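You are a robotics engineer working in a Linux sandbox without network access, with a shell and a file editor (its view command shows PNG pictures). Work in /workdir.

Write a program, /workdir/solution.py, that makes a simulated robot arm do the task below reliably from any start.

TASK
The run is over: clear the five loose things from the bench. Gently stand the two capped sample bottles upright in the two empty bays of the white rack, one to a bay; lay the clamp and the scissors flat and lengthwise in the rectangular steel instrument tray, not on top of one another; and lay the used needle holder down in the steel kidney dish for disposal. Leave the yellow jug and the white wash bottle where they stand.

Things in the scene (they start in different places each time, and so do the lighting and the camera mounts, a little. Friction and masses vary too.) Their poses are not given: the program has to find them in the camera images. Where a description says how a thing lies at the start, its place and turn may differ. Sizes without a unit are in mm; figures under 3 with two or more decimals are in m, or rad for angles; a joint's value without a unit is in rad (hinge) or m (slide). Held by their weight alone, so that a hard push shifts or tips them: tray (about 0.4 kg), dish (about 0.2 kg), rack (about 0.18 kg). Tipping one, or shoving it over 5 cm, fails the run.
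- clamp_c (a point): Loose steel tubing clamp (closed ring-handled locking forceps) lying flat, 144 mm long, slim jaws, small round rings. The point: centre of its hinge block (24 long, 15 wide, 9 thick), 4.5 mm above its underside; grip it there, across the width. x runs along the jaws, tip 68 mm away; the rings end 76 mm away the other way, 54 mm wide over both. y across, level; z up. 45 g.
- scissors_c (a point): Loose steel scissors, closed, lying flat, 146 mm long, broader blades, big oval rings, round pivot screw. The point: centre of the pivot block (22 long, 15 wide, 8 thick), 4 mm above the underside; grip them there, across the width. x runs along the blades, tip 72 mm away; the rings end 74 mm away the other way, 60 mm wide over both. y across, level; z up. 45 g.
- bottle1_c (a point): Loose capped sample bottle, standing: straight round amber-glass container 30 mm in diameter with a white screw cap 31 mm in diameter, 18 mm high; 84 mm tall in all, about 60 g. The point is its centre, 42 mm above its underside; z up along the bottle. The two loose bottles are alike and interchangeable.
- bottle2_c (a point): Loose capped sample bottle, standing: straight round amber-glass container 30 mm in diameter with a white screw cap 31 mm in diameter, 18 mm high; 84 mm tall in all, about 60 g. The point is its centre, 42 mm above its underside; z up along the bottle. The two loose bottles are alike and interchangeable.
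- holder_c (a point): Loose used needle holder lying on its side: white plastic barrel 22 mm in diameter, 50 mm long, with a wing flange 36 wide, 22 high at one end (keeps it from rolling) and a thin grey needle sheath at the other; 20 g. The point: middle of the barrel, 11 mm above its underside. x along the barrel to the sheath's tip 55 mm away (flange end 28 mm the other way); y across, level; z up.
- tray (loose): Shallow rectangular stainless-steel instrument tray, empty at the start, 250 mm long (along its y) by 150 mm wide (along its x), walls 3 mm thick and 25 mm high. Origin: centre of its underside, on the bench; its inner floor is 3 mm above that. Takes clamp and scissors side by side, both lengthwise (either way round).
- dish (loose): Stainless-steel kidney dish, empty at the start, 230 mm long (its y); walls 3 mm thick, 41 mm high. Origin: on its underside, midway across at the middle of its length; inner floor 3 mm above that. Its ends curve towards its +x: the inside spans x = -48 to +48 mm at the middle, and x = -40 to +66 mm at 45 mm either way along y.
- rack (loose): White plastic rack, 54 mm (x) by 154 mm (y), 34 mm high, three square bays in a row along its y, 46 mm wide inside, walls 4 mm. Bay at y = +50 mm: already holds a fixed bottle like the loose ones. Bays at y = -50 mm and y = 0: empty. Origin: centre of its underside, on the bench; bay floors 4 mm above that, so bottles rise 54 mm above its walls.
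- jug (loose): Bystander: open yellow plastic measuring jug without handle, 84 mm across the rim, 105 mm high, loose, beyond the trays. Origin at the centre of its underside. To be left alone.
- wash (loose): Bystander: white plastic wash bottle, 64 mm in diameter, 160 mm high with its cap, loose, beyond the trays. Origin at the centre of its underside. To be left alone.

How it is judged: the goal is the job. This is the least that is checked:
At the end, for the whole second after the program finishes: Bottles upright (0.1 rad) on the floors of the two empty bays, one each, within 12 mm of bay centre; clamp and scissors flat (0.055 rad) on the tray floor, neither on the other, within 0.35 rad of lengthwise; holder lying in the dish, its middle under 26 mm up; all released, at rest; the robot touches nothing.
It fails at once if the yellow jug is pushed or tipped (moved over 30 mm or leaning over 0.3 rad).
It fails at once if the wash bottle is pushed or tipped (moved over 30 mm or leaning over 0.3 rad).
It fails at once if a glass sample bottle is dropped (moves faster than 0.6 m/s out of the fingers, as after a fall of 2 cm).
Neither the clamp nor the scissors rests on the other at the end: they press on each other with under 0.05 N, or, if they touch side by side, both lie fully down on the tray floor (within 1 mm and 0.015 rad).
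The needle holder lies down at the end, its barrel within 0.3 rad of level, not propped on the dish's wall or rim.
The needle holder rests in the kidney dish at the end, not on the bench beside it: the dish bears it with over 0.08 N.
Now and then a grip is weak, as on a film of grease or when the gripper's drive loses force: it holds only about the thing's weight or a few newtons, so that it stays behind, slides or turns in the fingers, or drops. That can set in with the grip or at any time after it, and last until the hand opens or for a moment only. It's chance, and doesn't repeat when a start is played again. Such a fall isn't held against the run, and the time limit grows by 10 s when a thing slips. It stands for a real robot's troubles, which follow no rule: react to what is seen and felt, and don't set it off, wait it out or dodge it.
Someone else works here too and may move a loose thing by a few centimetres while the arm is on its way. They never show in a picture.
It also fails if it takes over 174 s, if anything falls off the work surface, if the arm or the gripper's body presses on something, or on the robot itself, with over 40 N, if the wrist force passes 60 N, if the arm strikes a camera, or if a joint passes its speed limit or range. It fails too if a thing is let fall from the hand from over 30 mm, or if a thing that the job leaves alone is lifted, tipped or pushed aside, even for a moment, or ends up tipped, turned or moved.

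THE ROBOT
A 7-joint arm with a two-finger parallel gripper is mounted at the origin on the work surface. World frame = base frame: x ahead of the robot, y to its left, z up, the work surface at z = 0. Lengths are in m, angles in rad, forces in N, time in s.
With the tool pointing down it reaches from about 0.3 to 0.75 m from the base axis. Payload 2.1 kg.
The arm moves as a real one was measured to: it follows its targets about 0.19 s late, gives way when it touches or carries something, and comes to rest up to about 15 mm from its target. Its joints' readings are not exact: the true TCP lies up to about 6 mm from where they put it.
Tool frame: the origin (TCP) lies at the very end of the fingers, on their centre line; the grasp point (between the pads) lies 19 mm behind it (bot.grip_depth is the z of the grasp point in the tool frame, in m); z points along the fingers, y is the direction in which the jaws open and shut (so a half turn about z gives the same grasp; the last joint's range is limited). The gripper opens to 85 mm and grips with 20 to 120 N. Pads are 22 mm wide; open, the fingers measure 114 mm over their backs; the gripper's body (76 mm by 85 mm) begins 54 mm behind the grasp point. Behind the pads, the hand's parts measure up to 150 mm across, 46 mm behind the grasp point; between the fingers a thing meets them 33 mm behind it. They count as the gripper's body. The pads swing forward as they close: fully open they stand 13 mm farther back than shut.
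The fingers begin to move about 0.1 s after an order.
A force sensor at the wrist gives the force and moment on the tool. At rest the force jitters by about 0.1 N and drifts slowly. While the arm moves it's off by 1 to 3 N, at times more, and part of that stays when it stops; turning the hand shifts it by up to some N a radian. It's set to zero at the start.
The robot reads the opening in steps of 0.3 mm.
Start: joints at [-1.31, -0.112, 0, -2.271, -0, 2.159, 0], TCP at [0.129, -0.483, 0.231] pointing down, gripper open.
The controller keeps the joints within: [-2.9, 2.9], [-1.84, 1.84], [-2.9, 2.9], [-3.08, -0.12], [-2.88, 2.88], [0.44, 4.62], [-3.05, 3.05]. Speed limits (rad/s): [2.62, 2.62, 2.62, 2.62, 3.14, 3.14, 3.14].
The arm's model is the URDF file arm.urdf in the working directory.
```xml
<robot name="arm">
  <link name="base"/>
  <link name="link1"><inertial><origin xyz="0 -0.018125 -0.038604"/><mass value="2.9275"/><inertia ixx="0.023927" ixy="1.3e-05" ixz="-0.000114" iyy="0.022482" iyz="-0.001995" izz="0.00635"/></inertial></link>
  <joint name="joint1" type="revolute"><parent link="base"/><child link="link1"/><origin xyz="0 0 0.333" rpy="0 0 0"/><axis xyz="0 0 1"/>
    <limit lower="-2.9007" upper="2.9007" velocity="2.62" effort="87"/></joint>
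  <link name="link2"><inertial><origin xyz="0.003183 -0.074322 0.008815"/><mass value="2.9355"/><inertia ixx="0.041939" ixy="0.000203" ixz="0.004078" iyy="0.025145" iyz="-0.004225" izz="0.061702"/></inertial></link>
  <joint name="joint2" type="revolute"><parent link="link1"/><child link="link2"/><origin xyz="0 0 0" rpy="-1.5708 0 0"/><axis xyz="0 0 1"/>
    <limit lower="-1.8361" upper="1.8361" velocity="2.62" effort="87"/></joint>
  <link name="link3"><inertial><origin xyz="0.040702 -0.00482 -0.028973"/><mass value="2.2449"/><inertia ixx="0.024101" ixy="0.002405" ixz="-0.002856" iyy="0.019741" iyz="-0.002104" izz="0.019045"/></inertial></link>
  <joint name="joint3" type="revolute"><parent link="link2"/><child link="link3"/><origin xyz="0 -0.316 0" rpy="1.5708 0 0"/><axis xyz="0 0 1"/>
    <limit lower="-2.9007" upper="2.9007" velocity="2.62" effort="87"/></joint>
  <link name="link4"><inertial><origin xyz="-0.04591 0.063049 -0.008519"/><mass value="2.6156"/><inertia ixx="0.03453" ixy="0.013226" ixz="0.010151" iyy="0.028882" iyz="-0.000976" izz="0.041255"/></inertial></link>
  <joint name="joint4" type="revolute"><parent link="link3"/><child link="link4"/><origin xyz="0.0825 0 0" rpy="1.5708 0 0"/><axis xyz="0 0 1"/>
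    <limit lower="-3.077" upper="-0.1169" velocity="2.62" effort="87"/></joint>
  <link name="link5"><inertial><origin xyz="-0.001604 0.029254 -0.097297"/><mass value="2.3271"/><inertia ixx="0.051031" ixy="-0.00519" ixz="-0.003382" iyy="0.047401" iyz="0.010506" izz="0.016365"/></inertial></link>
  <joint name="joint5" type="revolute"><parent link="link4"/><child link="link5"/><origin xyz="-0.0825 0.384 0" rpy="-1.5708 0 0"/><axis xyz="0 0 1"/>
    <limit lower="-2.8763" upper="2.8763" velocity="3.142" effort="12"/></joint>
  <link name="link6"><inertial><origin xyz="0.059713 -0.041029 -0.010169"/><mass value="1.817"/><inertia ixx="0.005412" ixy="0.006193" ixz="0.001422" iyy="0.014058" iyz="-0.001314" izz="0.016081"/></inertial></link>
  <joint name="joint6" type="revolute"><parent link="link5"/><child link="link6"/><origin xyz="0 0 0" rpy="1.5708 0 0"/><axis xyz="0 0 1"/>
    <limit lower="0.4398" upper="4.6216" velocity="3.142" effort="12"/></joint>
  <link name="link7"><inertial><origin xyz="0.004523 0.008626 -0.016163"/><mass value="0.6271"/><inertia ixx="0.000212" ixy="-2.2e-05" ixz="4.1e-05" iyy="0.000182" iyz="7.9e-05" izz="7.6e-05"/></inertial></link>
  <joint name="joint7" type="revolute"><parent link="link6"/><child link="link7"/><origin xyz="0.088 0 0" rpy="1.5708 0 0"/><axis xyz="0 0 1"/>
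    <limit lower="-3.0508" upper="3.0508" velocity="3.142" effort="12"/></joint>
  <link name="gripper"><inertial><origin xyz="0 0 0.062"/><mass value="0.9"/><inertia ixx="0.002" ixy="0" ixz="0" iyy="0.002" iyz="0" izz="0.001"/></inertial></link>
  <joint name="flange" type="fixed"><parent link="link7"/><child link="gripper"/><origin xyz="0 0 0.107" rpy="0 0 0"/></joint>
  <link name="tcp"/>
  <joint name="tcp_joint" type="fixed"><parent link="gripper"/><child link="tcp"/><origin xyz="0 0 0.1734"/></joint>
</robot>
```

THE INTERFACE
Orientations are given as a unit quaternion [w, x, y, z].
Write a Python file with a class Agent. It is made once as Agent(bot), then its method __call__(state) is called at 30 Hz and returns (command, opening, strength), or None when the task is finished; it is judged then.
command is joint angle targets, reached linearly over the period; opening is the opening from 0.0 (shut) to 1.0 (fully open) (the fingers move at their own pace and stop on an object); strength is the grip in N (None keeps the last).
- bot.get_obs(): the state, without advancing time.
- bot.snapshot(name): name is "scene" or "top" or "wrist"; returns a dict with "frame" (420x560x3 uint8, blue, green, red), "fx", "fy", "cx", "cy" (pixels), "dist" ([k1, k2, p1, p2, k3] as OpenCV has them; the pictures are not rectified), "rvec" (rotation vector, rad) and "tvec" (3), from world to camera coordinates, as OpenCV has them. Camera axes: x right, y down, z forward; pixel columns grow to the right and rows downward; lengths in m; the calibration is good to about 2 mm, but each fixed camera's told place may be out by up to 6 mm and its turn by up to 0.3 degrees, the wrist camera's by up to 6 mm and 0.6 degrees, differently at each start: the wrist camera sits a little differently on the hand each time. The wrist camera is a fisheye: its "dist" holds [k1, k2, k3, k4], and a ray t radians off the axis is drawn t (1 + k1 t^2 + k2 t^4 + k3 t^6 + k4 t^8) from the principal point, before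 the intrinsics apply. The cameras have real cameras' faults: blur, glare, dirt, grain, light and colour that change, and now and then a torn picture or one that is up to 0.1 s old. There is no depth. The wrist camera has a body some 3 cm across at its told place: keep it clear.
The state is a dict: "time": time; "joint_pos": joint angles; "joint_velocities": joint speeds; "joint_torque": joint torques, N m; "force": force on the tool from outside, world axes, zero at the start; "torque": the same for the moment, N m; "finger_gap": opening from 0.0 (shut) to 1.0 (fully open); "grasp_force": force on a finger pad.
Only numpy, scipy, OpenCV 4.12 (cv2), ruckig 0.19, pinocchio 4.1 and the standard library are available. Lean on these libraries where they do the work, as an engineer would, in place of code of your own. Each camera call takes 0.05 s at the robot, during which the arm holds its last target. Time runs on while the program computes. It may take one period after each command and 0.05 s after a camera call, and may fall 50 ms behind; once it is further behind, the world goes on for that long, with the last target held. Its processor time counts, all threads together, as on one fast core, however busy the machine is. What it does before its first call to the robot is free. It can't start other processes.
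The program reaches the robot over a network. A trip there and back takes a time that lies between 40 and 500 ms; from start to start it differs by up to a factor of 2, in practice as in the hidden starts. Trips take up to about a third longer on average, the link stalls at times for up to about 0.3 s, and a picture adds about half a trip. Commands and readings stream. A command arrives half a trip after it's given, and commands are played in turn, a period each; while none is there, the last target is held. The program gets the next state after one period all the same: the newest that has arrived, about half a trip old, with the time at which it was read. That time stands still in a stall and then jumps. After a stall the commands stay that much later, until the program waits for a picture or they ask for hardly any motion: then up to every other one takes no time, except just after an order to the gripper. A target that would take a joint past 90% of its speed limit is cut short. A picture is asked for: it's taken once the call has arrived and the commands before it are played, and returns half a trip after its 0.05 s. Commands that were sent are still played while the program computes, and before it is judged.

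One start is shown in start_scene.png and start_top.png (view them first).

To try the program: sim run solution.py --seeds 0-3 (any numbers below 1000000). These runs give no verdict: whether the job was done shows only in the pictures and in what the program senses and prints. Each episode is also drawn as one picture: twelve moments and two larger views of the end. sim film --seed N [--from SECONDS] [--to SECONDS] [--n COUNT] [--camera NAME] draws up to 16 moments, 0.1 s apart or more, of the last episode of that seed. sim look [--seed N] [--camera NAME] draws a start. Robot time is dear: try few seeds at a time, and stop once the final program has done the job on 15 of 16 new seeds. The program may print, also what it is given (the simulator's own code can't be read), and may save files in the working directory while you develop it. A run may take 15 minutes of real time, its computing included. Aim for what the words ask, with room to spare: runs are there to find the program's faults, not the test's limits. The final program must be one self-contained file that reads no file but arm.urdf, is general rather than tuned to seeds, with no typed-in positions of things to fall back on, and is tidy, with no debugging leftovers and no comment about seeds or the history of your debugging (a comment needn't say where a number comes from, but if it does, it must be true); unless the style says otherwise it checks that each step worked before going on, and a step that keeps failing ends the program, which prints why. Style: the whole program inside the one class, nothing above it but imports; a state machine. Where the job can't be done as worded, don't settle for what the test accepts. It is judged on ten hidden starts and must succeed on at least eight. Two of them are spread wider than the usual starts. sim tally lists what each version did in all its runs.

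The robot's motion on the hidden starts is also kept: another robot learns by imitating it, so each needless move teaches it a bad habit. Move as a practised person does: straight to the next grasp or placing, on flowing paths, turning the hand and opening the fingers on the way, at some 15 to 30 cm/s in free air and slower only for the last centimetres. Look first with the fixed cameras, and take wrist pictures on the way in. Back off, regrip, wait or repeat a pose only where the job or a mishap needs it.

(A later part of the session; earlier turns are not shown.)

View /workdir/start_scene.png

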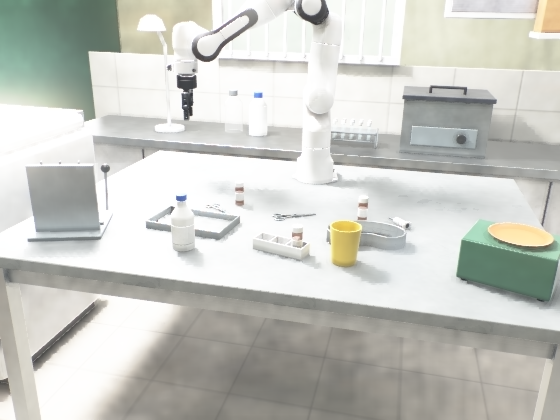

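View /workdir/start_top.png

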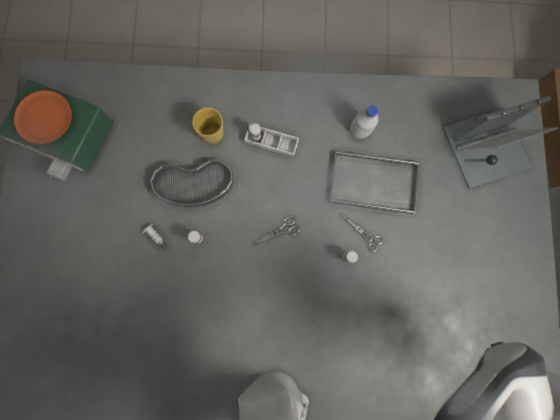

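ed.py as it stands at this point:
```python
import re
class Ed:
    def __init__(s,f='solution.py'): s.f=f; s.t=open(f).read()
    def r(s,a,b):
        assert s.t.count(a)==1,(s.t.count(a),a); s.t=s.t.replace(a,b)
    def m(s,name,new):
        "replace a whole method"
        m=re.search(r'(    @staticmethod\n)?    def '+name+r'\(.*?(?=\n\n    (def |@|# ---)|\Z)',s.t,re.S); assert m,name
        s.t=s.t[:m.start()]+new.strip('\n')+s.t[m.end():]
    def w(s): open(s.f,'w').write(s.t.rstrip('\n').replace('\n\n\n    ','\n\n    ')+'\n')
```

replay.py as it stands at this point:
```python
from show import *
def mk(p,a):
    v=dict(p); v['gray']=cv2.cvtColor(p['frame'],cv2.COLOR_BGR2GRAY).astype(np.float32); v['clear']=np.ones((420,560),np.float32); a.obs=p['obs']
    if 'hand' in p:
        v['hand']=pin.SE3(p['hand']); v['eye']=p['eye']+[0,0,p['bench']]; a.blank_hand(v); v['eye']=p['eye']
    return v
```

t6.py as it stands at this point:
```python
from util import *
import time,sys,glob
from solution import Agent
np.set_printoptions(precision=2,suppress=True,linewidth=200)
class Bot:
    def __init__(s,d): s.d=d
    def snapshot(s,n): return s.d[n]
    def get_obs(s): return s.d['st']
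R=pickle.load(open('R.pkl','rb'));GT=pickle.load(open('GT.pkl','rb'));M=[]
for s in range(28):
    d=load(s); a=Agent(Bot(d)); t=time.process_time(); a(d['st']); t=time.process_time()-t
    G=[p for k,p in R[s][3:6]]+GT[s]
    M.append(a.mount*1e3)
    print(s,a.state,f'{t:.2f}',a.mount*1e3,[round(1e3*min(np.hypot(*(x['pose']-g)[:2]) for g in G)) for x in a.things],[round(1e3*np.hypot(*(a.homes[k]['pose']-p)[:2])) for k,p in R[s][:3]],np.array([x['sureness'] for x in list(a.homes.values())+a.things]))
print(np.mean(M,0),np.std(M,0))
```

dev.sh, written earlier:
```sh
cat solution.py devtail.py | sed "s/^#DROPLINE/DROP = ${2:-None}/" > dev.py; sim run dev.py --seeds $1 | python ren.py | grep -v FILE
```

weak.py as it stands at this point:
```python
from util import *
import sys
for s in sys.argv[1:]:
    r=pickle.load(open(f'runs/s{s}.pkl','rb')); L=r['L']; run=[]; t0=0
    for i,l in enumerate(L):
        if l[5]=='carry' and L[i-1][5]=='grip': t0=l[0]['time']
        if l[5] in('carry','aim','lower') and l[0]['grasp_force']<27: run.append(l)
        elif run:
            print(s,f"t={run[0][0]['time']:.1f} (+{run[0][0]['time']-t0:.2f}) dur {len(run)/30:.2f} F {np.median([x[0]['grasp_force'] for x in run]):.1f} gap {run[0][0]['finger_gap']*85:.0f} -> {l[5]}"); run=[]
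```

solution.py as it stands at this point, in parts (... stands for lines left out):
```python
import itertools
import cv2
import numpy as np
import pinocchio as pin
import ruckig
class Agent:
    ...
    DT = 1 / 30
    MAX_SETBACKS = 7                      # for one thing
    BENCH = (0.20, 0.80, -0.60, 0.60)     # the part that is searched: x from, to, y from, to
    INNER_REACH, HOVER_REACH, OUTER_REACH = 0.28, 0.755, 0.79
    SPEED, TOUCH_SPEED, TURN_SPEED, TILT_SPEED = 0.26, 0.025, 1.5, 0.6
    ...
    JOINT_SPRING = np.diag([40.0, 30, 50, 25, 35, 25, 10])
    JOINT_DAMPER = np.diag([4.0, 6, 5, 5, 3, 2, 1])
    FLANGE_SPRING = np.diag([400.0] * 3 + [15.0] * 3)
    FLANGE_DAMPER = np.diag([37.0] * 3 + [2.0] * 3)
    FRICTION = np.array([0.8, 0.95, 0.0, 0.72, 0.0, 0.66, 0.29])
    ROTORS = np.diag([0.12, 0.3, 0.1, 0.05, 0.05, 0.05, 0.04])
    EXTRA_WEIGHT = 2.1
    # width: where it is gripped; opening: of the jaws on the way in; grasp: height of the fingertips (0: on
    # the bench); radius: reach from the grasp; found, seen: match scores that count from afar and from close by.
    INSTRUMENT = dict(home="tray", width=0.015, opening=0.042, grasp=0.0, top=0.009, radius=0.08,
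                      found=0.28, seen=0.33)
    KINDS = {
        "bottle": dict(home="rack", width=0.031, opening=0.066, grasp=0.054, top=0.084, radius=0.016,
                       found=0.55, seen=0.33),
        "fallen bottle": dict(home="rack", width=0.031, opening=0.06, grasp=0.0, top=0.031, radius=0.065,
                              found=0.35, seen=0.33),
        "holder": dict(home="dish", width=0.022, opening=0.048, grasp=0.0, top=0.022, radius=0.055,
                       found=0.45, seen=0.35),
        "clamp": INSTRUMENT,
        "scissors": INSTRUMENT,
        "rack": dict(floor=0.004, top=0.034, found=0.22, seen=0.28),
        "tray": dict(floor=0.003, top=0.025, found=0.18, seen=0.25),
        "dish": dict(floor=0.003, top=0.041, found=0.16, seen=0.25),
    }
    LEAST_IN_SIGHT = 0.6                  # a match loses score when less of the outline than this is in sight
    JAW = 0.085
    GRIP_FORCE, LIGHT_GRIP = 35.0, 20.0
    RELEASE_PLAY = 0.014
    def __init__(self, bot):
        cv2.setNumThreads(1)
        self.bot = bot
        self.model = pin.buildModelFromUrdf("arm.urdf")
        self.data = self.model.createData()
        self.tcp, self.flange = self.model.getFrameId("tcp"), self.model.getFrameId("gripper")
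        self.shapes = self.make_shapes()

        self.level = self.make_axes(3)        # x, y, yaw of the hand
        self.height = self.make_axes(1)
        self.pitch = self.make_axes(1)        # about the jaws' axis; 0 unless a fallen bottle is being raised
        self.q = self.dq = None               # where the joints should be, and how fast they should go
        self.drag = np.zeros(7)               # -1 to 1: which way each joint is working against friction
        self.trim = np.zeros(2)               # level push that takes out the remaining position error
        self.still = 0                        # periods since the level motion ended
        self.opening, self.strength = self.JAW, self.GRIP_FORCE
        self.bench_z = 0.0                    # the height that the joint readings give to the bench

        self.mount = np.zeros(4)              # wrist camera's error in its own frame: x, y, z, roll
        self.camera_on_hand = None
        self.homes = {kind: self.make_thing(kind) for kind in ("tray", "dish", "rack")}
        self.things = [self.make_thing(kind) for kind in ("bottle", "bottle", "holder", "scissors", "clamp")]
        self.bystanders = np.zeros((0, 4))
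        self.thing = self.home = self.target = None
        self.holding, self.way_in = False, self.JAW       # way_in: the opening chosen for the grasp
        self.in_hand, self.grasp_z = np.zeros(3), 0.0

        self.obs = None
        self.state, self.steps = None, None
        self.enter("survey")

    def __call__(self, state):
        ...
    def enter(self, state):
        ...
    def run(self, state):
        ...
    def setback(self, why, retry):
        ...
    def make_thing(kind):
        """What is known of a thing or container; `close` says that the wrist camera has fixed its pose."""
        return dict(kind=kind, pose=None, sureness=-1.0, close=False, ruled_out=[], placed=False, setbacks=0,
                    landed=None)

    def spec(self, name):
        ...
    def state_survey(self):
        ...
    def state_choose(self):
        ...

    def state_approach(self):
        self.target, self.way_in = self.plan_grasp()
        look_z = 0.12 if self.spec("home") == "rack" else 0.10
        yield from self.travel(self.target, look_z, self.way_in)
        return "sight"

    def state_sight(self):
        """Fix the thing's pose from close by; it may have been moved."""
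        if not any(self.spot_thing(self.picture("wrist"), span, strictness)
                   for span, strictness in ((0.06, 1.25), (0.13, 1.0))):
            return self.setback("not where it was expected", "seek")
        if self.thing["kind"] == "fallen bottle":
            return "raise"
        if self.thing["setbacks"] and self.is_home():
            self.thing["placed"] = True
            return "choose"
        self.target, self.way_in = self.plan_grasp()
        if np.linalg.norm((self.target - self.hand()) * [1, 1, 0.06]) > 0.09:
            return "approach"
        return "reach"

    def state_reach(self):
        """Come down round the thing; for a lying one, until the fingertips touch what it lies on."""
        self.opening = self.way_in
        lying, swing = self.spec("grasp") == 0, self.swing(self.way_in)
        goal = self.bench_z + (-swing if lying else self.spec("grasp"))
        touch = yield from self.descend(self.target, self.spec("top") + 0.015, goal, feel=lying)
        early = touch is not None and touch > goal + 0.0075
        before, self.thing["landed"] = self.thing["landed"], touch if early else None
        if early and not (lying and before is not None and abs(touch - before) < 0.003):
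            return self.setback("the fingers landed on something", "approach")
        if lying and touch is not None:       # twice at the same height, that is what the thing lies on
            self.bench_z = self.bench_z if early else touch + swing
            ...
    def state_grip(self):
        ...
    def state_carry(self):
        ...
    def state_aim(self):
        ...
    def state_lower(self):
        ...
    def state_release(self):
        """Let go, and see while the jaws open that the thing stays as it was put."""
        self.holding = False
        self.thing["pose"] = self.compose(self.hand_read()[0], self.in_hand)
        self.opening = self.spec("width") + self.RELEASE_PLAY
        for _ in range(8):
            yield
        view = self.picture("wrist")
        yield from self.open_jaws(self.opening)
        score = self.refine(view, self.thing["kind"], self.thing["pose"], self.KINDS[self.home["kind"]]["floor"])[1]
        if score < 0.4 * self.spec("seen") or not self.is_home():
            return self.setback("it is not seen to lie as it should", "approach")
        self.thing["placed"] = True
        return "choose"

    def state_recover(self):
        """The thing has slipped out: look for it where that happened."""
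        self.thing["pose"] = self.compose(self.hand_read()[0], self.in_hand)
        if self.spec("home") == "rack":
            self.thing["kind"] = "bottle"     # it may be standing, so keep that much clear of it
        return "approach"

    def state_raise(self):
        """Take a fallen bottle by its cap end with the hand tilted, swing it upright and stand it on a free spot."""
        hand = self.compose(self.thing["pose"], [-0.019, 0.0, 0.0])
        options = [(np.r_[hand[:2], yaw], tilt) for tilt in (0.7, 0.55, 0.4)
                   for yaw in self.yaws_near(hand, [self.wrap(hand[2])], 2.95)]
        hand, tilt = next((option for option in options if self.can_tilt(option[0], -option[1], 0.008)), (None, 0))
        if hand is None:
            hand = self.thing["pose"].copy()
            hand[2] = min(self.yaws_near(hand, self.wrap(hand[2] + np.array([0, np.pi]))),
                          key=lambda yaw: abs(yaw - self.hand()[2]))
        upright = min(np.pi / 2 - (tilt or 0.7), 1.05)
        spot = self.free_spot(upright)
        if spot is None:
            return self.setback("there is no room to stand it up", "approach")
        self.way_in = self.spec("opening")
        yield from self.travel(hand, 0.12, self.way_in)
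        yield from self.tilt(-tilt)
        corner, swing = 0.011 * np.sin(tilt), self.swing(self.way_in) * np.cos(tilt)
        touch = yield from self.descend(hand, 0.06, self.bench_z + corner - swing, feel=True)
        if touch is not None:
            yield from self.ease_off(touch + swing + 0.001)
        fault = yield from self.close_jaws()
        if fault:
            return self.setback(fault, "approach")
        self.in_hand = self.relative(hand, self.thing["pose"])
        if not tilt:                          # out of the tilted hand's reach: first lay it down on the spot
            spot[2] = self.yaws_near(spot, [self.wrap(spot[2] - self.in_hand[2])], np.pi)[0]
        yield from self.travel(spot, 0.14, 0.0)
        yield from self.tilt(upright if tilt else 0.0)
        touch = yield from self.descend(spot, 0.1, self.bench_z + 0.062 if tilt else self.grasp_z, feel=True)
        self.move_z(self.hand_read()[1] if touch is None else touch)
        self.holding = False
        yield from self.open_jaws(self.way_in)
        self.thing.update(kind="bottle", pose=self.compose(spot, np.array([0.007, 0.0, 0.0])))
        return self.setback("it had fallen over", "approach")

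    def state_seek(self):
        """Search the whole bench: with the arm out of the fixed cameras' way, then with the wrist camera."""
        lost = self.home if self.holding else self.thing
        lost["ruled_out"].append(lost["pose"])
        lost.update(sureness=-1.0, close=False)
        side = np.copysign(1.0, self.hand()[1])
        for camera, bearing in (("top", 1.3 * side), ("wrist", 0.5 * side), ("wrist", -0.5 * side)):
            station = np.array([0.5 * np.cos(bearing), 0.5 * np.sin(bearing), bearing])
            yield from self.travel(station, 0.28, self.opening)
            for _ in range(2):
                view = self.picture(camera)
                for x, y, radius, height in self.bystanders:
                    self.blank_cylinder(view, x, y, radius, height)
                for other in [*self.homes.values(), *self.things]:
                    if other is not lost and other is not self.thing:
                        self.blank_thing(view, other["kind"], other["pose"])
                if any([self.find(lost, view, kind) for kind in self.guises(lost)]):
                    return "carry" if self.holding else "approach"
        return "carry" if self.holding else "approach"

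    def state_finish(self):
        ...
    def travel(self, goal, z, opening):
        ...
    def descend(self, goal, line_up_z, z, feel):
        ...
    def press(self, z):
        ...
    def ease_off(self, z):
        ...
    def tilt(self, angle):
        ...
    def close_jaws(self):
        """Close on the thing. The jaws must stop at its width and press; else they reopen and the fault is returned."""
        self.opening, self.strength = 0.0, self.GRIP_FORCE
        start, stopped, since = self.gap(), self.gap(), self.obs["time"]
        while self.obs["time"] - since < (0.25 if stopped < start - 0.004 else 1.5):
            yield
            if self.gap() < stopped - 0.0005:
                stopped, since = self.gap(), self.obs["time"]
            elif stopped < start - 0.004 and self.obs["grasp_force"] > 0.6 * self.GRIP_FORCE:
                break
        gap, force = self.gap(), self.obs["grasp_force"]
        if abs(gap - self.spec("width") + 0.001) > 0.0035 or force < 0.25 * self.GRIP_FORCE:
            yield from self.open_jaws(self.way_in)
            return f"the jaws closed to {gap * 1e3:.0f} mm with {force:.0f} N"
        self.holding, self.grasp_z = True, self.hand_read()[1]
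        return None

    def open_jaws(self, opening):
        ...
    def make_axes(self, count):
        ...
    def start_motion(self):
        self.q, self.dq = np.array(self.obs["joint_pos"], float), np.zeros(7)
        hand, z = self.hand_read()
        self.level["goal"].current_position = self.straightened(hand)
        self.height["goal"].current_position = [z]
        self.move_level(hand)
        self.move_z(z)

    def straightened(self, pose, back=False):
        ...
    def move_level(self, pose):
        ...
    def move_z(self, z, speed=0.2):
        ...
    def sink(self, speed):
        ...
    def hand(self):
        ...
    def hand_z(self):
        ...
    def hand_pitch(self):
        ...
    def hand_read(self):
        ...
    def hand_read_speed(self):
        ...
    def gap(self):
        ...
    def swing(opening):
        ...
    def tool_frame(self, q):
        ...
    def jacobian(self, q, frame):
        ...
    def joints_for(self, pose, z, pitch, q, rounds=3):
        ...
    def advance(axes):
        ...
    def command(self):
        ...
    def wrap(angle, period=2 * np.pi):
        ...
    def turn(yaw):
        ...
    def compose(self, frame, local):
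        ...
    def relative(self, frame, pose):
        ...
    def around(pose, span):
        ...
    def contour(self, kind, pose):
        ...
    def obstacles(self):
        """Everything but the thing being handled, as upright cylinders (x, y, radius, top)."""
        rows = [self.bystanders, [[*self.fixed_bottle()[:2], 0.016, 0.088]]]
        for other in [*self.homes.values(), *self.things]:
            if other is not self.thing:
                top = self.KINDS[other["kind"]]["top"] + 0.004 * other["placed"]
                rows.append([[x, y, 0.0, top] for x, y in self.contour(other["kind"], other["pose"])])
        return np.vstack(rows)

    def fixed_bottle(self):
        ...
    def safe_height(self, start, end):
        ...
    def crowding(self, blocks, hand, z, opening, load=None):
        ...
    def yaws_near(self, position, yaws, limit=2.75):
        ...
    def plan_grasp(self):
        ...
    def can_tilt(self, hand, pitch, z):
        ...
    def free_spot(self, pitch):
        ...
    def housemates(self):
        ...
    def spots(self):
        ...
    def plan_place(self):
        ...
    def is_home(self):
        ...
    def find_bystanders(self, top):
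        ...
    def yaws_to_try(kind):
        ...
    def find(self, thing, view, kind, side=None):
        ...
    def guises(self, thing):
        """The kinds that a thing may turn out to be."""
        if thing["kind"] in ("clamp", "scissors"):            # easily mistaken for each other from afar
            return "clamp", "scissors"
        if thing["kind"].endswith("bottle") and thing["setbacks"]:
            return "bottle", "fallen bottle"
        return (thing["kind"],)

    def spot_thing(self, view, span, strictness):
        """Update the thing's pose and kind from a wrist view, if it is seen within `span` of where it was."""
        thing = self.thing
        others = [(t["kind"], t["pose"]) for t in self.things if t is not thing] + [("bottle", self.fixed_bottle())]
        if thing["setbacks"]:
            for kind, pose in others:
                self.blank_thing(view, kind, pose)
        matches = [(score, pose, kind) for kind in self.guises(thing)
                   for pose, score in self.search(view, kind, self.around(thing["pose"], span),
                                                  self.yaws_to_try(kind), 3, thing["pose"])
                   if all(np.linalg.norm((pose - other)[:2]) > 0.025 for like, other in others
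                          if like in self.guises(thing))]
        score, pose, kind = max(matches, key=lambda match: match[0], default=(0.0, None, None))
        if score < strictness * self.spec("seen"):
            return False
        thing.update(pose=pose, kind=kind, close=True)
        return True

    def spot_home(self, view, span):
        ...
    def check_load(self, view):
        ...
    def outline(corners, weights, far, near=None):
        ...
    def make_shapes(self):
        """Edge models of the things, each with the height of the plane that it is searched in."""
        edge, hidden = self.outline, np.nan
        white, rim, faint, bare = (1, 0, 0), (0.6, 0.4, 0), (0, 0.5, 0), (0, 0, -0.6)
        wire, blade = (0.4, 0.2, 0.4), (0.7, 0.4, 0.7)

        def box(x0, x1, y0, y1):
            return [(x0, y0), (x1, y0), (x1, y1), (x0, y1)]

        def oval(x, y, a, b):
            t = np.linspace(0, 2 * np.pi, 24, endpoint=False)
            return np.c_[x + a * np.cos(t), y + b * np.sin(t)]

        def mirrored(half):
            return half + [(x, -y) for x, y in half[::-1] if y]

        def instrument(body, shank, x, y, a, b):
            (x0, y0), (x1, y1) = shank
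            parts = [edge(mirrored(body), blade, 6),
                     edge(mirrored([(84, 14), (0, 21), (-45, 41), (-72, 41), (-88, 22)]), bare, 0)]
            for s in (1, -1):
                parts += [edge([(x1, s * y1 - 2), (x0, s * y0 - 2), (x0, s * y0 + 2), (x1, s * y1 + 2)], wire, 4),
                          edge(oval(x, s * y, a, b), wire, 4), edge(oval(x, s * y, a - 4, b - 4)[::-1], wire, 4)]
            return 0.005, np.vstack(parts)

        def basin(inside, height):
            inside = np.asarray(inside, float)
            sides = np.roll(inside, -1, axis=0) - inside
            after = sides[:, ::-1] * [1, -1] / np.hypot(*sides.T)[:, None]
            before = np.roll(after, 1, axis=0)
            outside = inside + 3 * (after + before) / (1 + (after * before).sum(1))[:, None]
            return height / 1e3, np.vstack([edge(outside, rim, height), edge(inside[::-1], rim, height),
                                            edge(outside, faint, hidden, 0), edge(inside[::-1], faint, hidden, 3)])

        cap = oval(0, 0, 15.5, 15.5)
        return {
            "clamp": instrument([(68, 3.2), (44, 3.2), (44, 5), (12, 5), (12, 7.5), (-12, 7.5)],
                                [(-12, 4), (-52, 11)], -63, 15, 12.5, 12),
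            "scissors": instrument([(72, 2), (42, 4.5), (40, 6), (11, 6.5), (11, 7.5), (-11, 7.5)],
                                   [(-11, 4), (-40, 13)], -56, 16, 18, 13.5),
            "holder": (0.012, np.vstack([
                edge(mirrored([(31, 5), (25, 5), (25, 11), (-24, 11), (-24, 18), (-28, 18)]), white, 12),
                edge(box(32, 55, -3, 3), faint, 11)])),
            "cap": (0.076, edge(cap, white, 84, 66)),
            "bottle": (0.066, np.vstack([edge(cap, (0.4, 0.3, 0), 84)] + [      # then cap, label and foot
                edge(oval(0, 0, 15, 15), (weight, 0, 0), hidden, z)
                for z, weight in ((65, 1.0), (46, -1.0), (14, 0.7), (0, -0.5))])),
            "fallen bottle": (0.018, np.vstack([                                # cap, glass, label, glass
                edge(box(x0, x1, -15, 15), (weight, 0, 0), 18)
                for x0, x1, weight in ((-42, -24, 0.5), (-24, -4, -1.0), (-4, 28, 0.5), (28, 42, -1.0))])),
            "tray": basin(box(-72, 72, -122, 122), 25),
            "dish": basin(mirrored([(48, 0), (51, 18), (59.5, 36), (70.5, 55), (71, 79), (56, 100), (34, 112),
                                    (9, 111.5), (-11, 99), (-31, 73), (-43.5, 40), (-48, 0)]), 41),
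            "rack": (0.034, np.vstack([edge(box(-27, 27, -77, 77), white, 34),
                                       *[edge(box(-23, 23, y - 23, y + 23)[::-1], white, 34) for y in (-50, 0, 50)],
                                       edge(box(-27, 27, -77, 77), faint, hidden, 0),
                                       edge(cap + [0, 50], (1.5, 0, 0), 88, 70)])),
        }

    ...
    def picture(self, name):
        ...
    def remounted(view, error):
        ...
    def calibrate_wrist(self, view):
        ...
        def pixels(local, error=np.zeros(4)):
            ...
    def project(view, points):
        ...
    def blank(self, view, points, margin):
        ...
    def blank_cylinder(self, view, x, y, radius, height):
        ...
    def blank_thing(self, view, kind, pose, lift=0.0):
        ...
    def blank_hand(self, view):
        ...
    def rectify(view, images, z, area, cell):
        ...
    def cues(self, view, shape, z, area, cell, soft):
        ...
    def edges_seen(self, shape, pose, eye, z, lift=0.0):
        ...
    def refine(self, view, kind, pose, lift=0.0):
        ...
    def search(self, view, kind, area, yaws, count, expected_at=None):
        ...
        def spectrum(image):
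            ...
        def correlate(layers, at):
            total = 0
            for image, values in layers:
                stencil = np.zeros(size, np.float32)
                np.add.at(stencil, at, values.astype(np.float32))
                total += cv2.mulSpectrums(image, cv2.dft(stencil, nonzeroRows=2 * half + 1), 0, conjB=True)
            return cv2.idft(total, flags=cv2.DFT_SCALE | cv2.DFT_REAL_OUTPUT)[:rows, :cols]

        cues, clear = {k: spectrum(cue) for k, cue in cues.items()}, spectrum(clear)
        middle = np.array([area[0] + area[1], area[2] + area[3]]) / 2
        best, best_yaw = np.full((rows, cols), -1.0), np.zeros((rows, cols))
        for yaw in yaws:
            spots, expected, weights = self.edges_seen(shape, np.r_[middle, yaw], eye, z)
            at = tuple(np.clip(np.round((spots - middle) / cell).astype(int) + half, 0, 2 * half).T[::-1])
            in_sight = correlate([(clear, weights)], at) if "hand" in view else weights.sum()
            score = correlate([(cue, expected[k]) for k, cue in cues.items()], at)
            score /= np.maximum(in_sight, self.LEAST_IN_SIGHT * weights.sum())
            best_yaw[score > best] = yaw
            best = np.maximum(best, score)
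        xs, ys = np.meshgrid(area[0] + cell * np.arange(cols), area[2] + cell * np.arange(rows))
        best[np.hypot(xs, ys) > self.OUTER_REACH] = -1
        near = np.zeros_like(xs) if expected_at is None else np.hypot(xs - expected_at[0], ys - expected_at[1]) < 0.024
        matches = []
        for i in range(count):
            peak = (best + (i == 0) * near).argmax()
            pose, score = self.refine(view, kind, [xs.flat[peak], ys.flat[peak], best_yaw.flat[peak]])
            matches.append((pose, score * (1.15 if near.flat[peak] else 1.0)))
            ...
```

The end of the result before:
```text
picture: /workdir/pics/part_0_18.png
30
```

```bash
cd /workdir; python - <<'E'
from ed import Ed
e=Ed()
e.r('''                edge(mirrored([(31, 5), (25, 5), (25, 11), (-24, 11), (-24, 18), (-28, 18)]), white, 12),''','''                edge(mirrored([(31, 5), (25, 5), (25, 11), (-24, 11), (-24, 18), (-28, 18)]), rim, 12),''')
e.m('state_sight','''
    def state_sight(self):
        """Fix the thing's pose from close by; it may have been moved."""
        thing, enough = self.thing, self.spec("seen")
        match = self.spot_thing(self.picture("wrist"), 0.06)
        if match[0] < 1.2 * enough:           # in doubt: another picture, searched more widely
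            match = max(match, self.spot_thing(self.picture("wrist"), 0.14), key=lambda m: m[0])
        let_go, thing["let_go"] = thing["let_go"], False
        if match[0] >= (1.2 if let_go else 1.0) * enough:
            thing.update(pose=match[1], kind=match[2], close=True)
        elif not let_go:                      # one that was felt to be set down is still there, lost in glare
            return self.setback("not where it was expected", "seek")
        if thing["kind"] == "fallen bottle":
            return "raise"
        if thing["setbacks"] and self.is_home():
            thing["placed"] = True
            return "choose"
        self.target, self.way_in = self.plan_grasp()
        if np.linalg.norm((self.target - self.hand()) * [1, 1, 0.06]) > 0.09:
            return "approach"
        return "reach"
''')
e.r("landed=None)","landed=None, let_go=False, dropped=False)")
e.r('''        if score < 0.4 * self.spec("seen") or not self.is_home():
''','''        if score < 0.4 * self.spec("seen") or not self.is_home():
            self.thing["let_go"] = True
''')
e.r('''        look_z = 0.12 if self.spec("home") == "rack" else 0.10
        yield''','''        look_z = 0.18 if self.thing["dropped"] else 0.12 if self.spec("home") == "rack" else 0.10
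        self.thing["dropped"] = False
        yield''')
e.r('''        self.thing["pose"] = self.compose(self.hand_read()[0], self.in_hand)
        if self.spec("home")''','''        hand, z = self.hand_read()
        self.thing.update(pose=self.compose(hand, self.in_hand), dropped=z > self.grasp_z + 0.06)
        if self.spec("home")''')
e.r('"""The thing has slipped out: look for it where that happened."""','"""The thing has slipped out: look for it where that happened, from higher up if it fell far."""')
e.m('spot_thing','''
    def spot_thing(self, view, span):
        """The thing's best match (score, pose, kind) in a wrist view, within `span` of where it was."""
        thing = self.thing
        others = [(t["kind"], t["pose"]) for t in self.things if t is not thing] + [("bottle", self.fixed_bottle())]
        if thing["setbacks"]:
            for kind, pose in others:
                self.blank_thing(view, kind, pose)
        matches = [(score, pose, kind) for kind in self.guises(thing)
                   for pose, score in self.search(view, kind, self.around(thing["pose"], span),
                                                  self.yaws_to_try(kind), round(span / 0.02), thing["pose"])
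                   if all(np.linalg.norm((pose - other)[:2]) > 0.025 for like, other in others
                          if like in self.guises(thing))]
        return max(matches, key=lambda match: match[0], default=(0.0, None, None))
''')
e.r('''            matches.append((pose, score * (1.15''','''            if kind == "fallen bottle":       # it looks much the same turned end for end about its label
                pose, score = max((pose, score), self.refine(view, kind, self.compose(pose, [0.024, 0.0, np.pi])),
                                  key=lambda match: match[1])
            matches.append((pose, score * (1.15''')
e.r("((-42, -24, 0.5), (-24, -4, -1.0), (-4, 28, 0.5), (28, 42, -1.0))","((-42, -24, 0.8), (-24, -4, -1.0), (-4, 28, 0.5), (28, 42, -1.0))")
e.r('''found=0.35, seen=0.33),''','''found=0.4, seen=0.4),''')
e.r('''        thing, enough = self.thing, self.spec("seen")
        match = self.spot_thing(self.picture("wrist"), 0.06)
        if match[0] < 1.2 * enough:           # in doubt''','''        thing = self.thing
        match = self.spot_thing(self.picture("wrist"), 0.06)
        if match[0] < 1.2:                    # in doubt''')
e.r("(1.2 if let_go else 1.0) * enough:","(1.2 if let_go else 1.0):")
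e.r('''best match (score, pose, kind) in a wrist view, within `span` of where it was."""''','''best match (sureness, pose, kind) in a wrist view, within `span` of where it was."""''')
e.r('''matches = [(score, pose, kind) for kind''','''matches = [(score / self.KINDS[kind]["seen"], pose, kind) for kind''')
e.r('''            for _ in range(2):
                view = self.picture(camera)''','''            for skipped in (self.homes.values(), [self.homes["rack"]]):       # then also in tray and dish
                view = self.picture(camera)''')
e.r('''                for other in [*self.homes.values(), *self.things]:
                    if other is not lost''','''                for other in [*skipped, *self.things]:
                    if other is not lost''')
e.r('''        self.way_in = self.spec("opening")
        yield from self.travel(hand''','''        crowded = self.crowding(self.obstacles(), hand, 0.0, self.spec("opening")) > 4
        self.way_in = self.spec("width") + 0.014 if crowded else self.spec("opening")
        yield from self.travel(hand''')
e.r('''        yield from self.open_jaws(self.way_in)
        self.thing.update(kind''','''        yield from self.open_jaws(self.spec("opening"))
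        self.thing.update(kind''')
e.w()
E
cat > t9.py <<'E'
from replay import *
np.set_printoptions(precision=2,suppress=True,linewidth=200)
rel=[];sig=[]
for s in [1,2,4,5,7,8,9]+list(range(10,22)):
    r=pickle.load(open(f'runs/s{s}.pkl','rb'))
    for i,p in enumerate(r['P']):
        if p['kind']=='holder' and p['state']=='release': rel.append(A.refine(mk(p,A),'holder',p['prior'],.003)[1])
        if p['kind']=='holder' and p['state']=='sight':
            v=mk(p,A); m=A.search(v,'holder',A.around(p['prior'],.06),A.yaws_to_try('holder'),3,p['prior'])
            old=max(p['fits'],key=lambda f:f[2]); sig.append((s,round(float(m[0][1]),2),round(1e3*np.hypot(*(m[0][0]-old[1])[:2]),1),round(1e3*np.hypot(*(m[0][0]-p['prior'])[:2]))))
        if s in(18,19,20,21) and p['state']=='sight' and any(f[0]=='fallen bottle' for f in p['fits']):
            m=A.search(mk(p,A),'fallen bottle',A.around(p['prior'],.14),A.yaws_to_try('holder'),7,p['prior']); old=max([f for f in p['fits'] if f[0]=='fallen bottle'],key=lambda f:f[2])
            print(s,i,m[0][0],round(m[0][1],2),'old',old[1],round(old[2],2))
print(np.sort(rel)); print([tuple(map(float,x)) for x in sig])
E
export OMP_NUM_THREADS=1 OPENBLAS_NUM_THREADS=1; python t9.py; python t6.py | cut -c1-130 | awk '{print $1,$3,$(NF-2),$(NF-1),$NF}' | xargs; python t6.py | cut -c1-100 | grep -E ', [0-9]{2,}|\[[0-9]{2,},|surv'
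```

View /workdir/pics/part_0_18.png

```text
18 4 [ 0.54  0.01 -2.49] 0.65 old [ 0.54  0.01 -2.49] 0.65
18 5 [ 0.5  -0.23 -1.71] 0.27 old [ 0.5  -0.23 -1.71] 0.23
19 4 [ 0.62 -0.23 -2.48] 0.4 old [ 0.43 -0.1   2.76] 0.2
19 5 [ 0.62 -0.22 -2.45] 0.4 old [ 0.61 -0.22 -2.54] 0.36
19 6 [ 0.34 -0.18  4.16] 0.74 old [ 0.34 -0.18 -2.12] 0.73
19 7 [ 0.36 -0.05  1.26] 0.25 old [ 0.36 -0.14  1.41] 0.22
20 4 [0.54 0.22 3.45] 0.71 old [ 0.57  0.08 -1.52] 0.41
20 5 [0.54 0.22 3.46] 0.72 old [ 0.54  0.22 -2.82] 0.73
20 6 [0.52 0.23 0.34] 0.67 old [0.52 0.23 0.35] 0.63
20 7 [0.52 0.23 0.34] 0.67 old [0.52 0.23 0.4 ] 0.64
20 8 [0.52 0.25 0.66] 0.35 old [0.37 0.38 1.05] 0.32
21 4 [ 0.45 -0.03 -2.35] 0.74 old [ 0.45 -0.03 -2.33] 0.75
21 5 [ 0.45 -0.03 -2.31] 0.85 old [ 0.45 -0.03 -2.31] 0.75
21 6 [ 0.45 -0.03 -2.29] 0.88 old [ 0.45 -0.03 -2.29] 0.78
21 7 [ 0.41 -0.09  2.08] 0.36 old [ 0.41 -0.09  2.07] 0.3
[0.13 0.13 0.14 0.16 0.16 0.19 0.21 0.23 0.24 0.28 0.29 0.3  0.3  0.35 0.36 0.37 0.38 0.42 0.42]
[(1.0, 0.68, 0.0, 16.0), (2.0, 0.74, 0.4, 9.0), (4.0, 0.67, 0.4, 7.0), (5.0, 0.71, 0.0, 6.0), (7.0, 0.74, 0.0, 3.0), (8.0, 0.52, 0.0, 4.0), (9.0, 0.71, 0.4, 9.0), (10.0, 0.69, 0.2, 3.0), (11.0, 0.74, 0.0, 3.0), (12.0, 0.68, 0.0, 2.0), (13.0, 0.76, 0.4, 4.0), (14.0, 0.65, 0.6, 5.0), (15.0, 0.67, 0.6, 4.0), (16.0, 0.61, 2.3, 3.0), (17.0, 0.75, 0.6, 1.0), (18.0, 0.77, 0.2, 2.0), (19.0, 0.08, 0.4, 63.0), (19.0, 0.13, 45.7, 70.0), (19.0, 0.68, 0.8, 2.0), (20.0, 0.68, 0.6, 8.0), (21.0, 0.72, 0.0, 25.0), (21.0, 0.28, 80.5, 8.0), (21.0, 0.3, 80.5, 7.0), (21.0, 0.3, 109.7, 74.0), (21.0, 0.3, 67.6, 74.0), (21.0, 0.27, 21.4, 66.0), (21.0, 0.25, 21.3, 60.0)]
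0 2.35 1.34 1.9 2.04] 1 1.92 1.21 1.65 1.55] 2 2.07 1.18 2.27 1.48] 3 2.06 1.3 1.27 1.12] 4 2.44 1.28 1.21 1.14] 5 2.90 1.23 1.89 0.86] 6 2.44 1.36 1.2 ] 7 2.34 1.17 1.57 1.39] 8 2.33 1.11 2.03 2.01] 9 2.94 0.86 1.48 1.09] 10 2.27 1.89 1.1 ] 11 2.94 1.11 1.38 1.43] 12 2.11 1.23 2.23 1.64] 13 2.07 1.2 2.21 2.03] 14 2.16 1.33 1.1 ] 15 2.17 1.22 2.12 2.02] 16 3.33 1.19 2.07 0.83] 17 2.33 1.18 1.65 1.14] 18 2.20 1.35 1.63 1.29] 19 2.02 1.42 2.44 2.02] 20 2.27 1.14 2. 1.36] 21 2.21 1.18 1.76 1.31] 22 2.32 1.26 2.29 2.02] 23 1.81 1.23 2.17 2.04] 24 2.32 1.36 2.11 1.89] 25 2.61 1.14 1.35 1.48] 26 2.75 1.3 1.45 1.61] 27 2.57 1.23 1.91 2.01] [-0.17 -0.18 2.54 2.37 5.25]
4 approach 2.40 [-0.4   3.42 -4.66  1.28] [0, 0, 0, 1, 2] [10, 0, 1] [1.44 1.97 1.36 2.14 2.02 1.28 
9 approach 2.31 [-3.    0.52  0.24 -4.48] [0, 252, 0, 1, 0] [0, 0, 1] [1.51 2.39 1.53 1.48 1.44 0.86
10 approach 2.32 [ 3.18 -1.68 -4.16 -0.16] [0, 1, 0, 0, 1] [14, 0, 0] [1.57 2.43 1.73 2.15 2.14 1.23
26 approach 2.78 [  0.3   -3.92  -0.54 -10.8 ] [0, 0, 0, 0, 2] [0, 15, 0] [2.08 1.09 1.91 2.16 2.08
```

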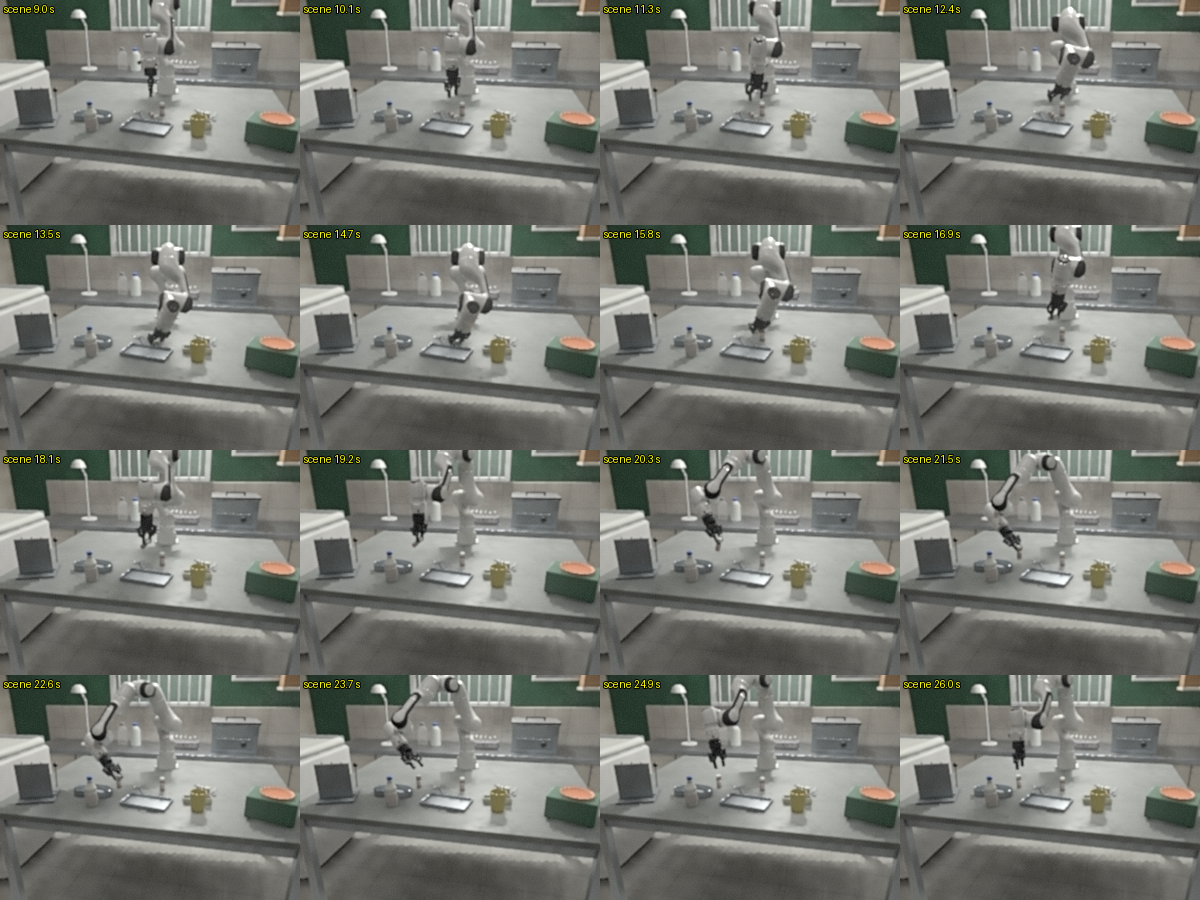

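```bash
cd /workdir; python - <<'E'
from ed import Ed
e=Ed()
e.r("(-28, 18)]), rim, 12)","(-28, 18)]), white, 12)")
e.r("score < 0.4 * self.spec","score < 0.3 * self.spec")
a=e.t.index('            "fallen bottle": (0.018'); b=e.t.index('            "tray": basin(')
e.t=e.t[:a]+'            "fallen bottle": (0.022, fallen),\n'+e.t[b:]
e.r('''        cap = oval(0, 0, 15.5, 15.5)
''','''        cap = oval(0, 0, 15.5, 15.5)
        fallen = np.vstack([edge(box(x0, x1, -15, 15), weights, 15) for x0, x1, weights in (   # cap, glass, label, glass
            (-42, -23, (0.6, 0.6, 0)), (-23, -4, (-1, 0, 0)), (-4, 28, (0.5, 0, 0)), (28, 42, (-1, 0, 0)))])
        bulge = np.sqrt((0.015 ** 2 - fallen[:, 1] ** 2).clip(0))     # the bands arch over it; its ends reach down
        fallen[:, 4] += bulge
        fallen[:, 5] += np.where(np.abs(fallen[:, 0]) > 0.0419, -bulge, bulge)
''')
e.w()
E
export OMP_NUM_THREADS=1 OPENBLAS_NUM_THREADS=1; python t9.py | head -15;  bash dev.sh 22-25 "[(('clamp','scissors'),30,.006,5),('holder',35,.006,5),(('clamp','scissors'),30,.0003,3)]"
```

```text
18 4 [ 0.54  0.01 -2.48] 0.63 old [ 0.54  0.01 -2.49] 0.65
18 5 [ 0.5  -0.23 -1.68] 0.25 old [ 0.5  -0.23 -1.71] 0.23
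19 4 [ 0.61 -0.22 -2.53] 0.4 old [ 0.43 -0.1   2.76] 0.2
19 5 [ 0.61 -0.22 -2.5 ] 0.4 old [ 0.61 -0.22 -2.54] 0.36
19 6 [ 0.34 -0.18 -2.13] 0.74 old [ 0.34 -0.18 -2.12] 0.73
19 7 [ 0.37 -0.05  1.5 ] 0.29 old [ 0.36 -0.14  1.41] 0.22
20 4 [ 0.54  0.23 -2.83] 0.68 old [ 0.57  0.08 -1.52] 0.41
20 5 [ 0.54  0.22 -2.83] 0.69 old [ 0.54  0.22 -2.82] 0.73
20 6 [ 0.54  0.23 -2.8 ] 0.68 old [0.52 0.23 0.35] 0.63
20 7 [0.52 0.22 0.34] 0.66 old [0.52 0.23 0.4 ] 0.64
20 8 [ 0.38  0.39 -2.19] 0.37 old [0.37 0.38 1.05] 0.32
21 4 [ 0.45 -0.03  3.94] 0.72 old [ 0.45 -0.03 -2.33] 0.75
21 5 [ 0.45 -0.03 -2.31] 0.89 old [ 0.45 -0.03 -2.31] 0.75
21 6 [ 0.45 -0.03 -2.3 ] 0.91 old [ 0.45 -0.03 -2.29] 0.78
21 7 [ 0.41 -0.08  2.06] 0.3 old [ 0.41 -0.09  2.07] 0.3
seed 22: ran (67.73 s, 1.45 s of it while the program computed)
  peaks (forces smoothed over 0.04 s; joint_speed as a share of its limit): {'wrist_N': 13.47, 'joint_speed': 0.51}
  printed:
    emulated slip clamp 24.1583
    24.8 s, clamp: it left the fingers
    emulated slip holder 40.0083
    40.5 s, holder: it left the fingers
    emulated slip scissors 55.3667
    55.8 s, scissors: it left the fingers
    65.0 s: all five things are put away.
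seed 23: ran (86.7 s, 3.34 s of it while the program computed)
  peaks (forces smoothed over 0.04 s; joint_speed as a share of its limit): {'wrist_N': 18.45, 'joint_speed': 0.42}; upsets: ['clamp was moved 27 mm at 3.1 s']
  printed:
    emulated slip clamp 42.5083
    43.7 s, clamp: it left the fingers
    46.6 s, clamp: the fingers landed on something
    50.5 s, clamp: the jaws closed to 10 mm with 34 N
    54.7 s, scissors: the jaws closed to 20 mm with 34 N
    60.8 s, clamp: the tray is not where it was expected
    76.3 s, clamp: it is not seen to lie as it should
    79.2 s, scissors: the fingers landed on something
    83.8 s, clamp: the jaws closed to 0 mm with 0 N
    Giving up: the clamp keeps failing.
seed 24: stopped at 143.01 s: the program stopped with an error, or used up its computing time (143.01 s, 3.23 s of it while the program computed)
  peaks (forces smoothed over 0.04 s; joint_speed as a share of its limit): {'wrist_N': 12.43, 'joint_speed': 0.48}; upsets: ['clamp was moved 35 mm at 3.2 s']
  printed:
    Traceback (most recent call last):
      File "/workdir/dev.py", line 1187, in __call__
        r=super().__call__(st)
      File "/workdir/dev.py", line 1174, in __call__
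    OSError: [Errno 27] File too large
    13.7 s, bottle: not where it was expected
    24.1 s, bottle: the rack is not where it was expected
    emulated slip scissors 37.9667
    38.5 s, scissors: it left the fingers
    53.2 s, clamp: not where it was expected
    emulated slip holder 74.7417
    75.9 s, holder: it left the fingers
    77.5 s, holder: not where it was expected
    90.7 s, holder: not where it was expected
    103.0 s, holder: not where it was expected
    119.1 s, holder: the fingers landed on something
    120.9 s, holder: not where it was expected
    136.4 s, holder: the jaws closed to 2 mm with 36 N
    141.4 s, holder: the jaws closed to 2 mm with 36 N
    Giving up: the holder keeps failing.
seed 25: ran (53.21 s, 1.18 s of it while the program computed)
  peaks (forces smoothed over 0.04 s; joint_speed as a share of its limit): {'wrist_N': 10.11, 'joint_speed': 0.57}
  printed:
    emulated slip scissors 31.0083
    31.5 s, scissors: it left the fingers
    50.4 s: all five things are put away.
seed 22 drawn, picture: /workdir/pics/film_59_22.png
seed 23 drawn, picture: /workdir/pics/film_59_23.png
seed 24 drawn, picture: /workdir/pics/film_59_24.png
seed 25 drawn, picture: /workdir/pics/film_59_25.png
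4 run
```

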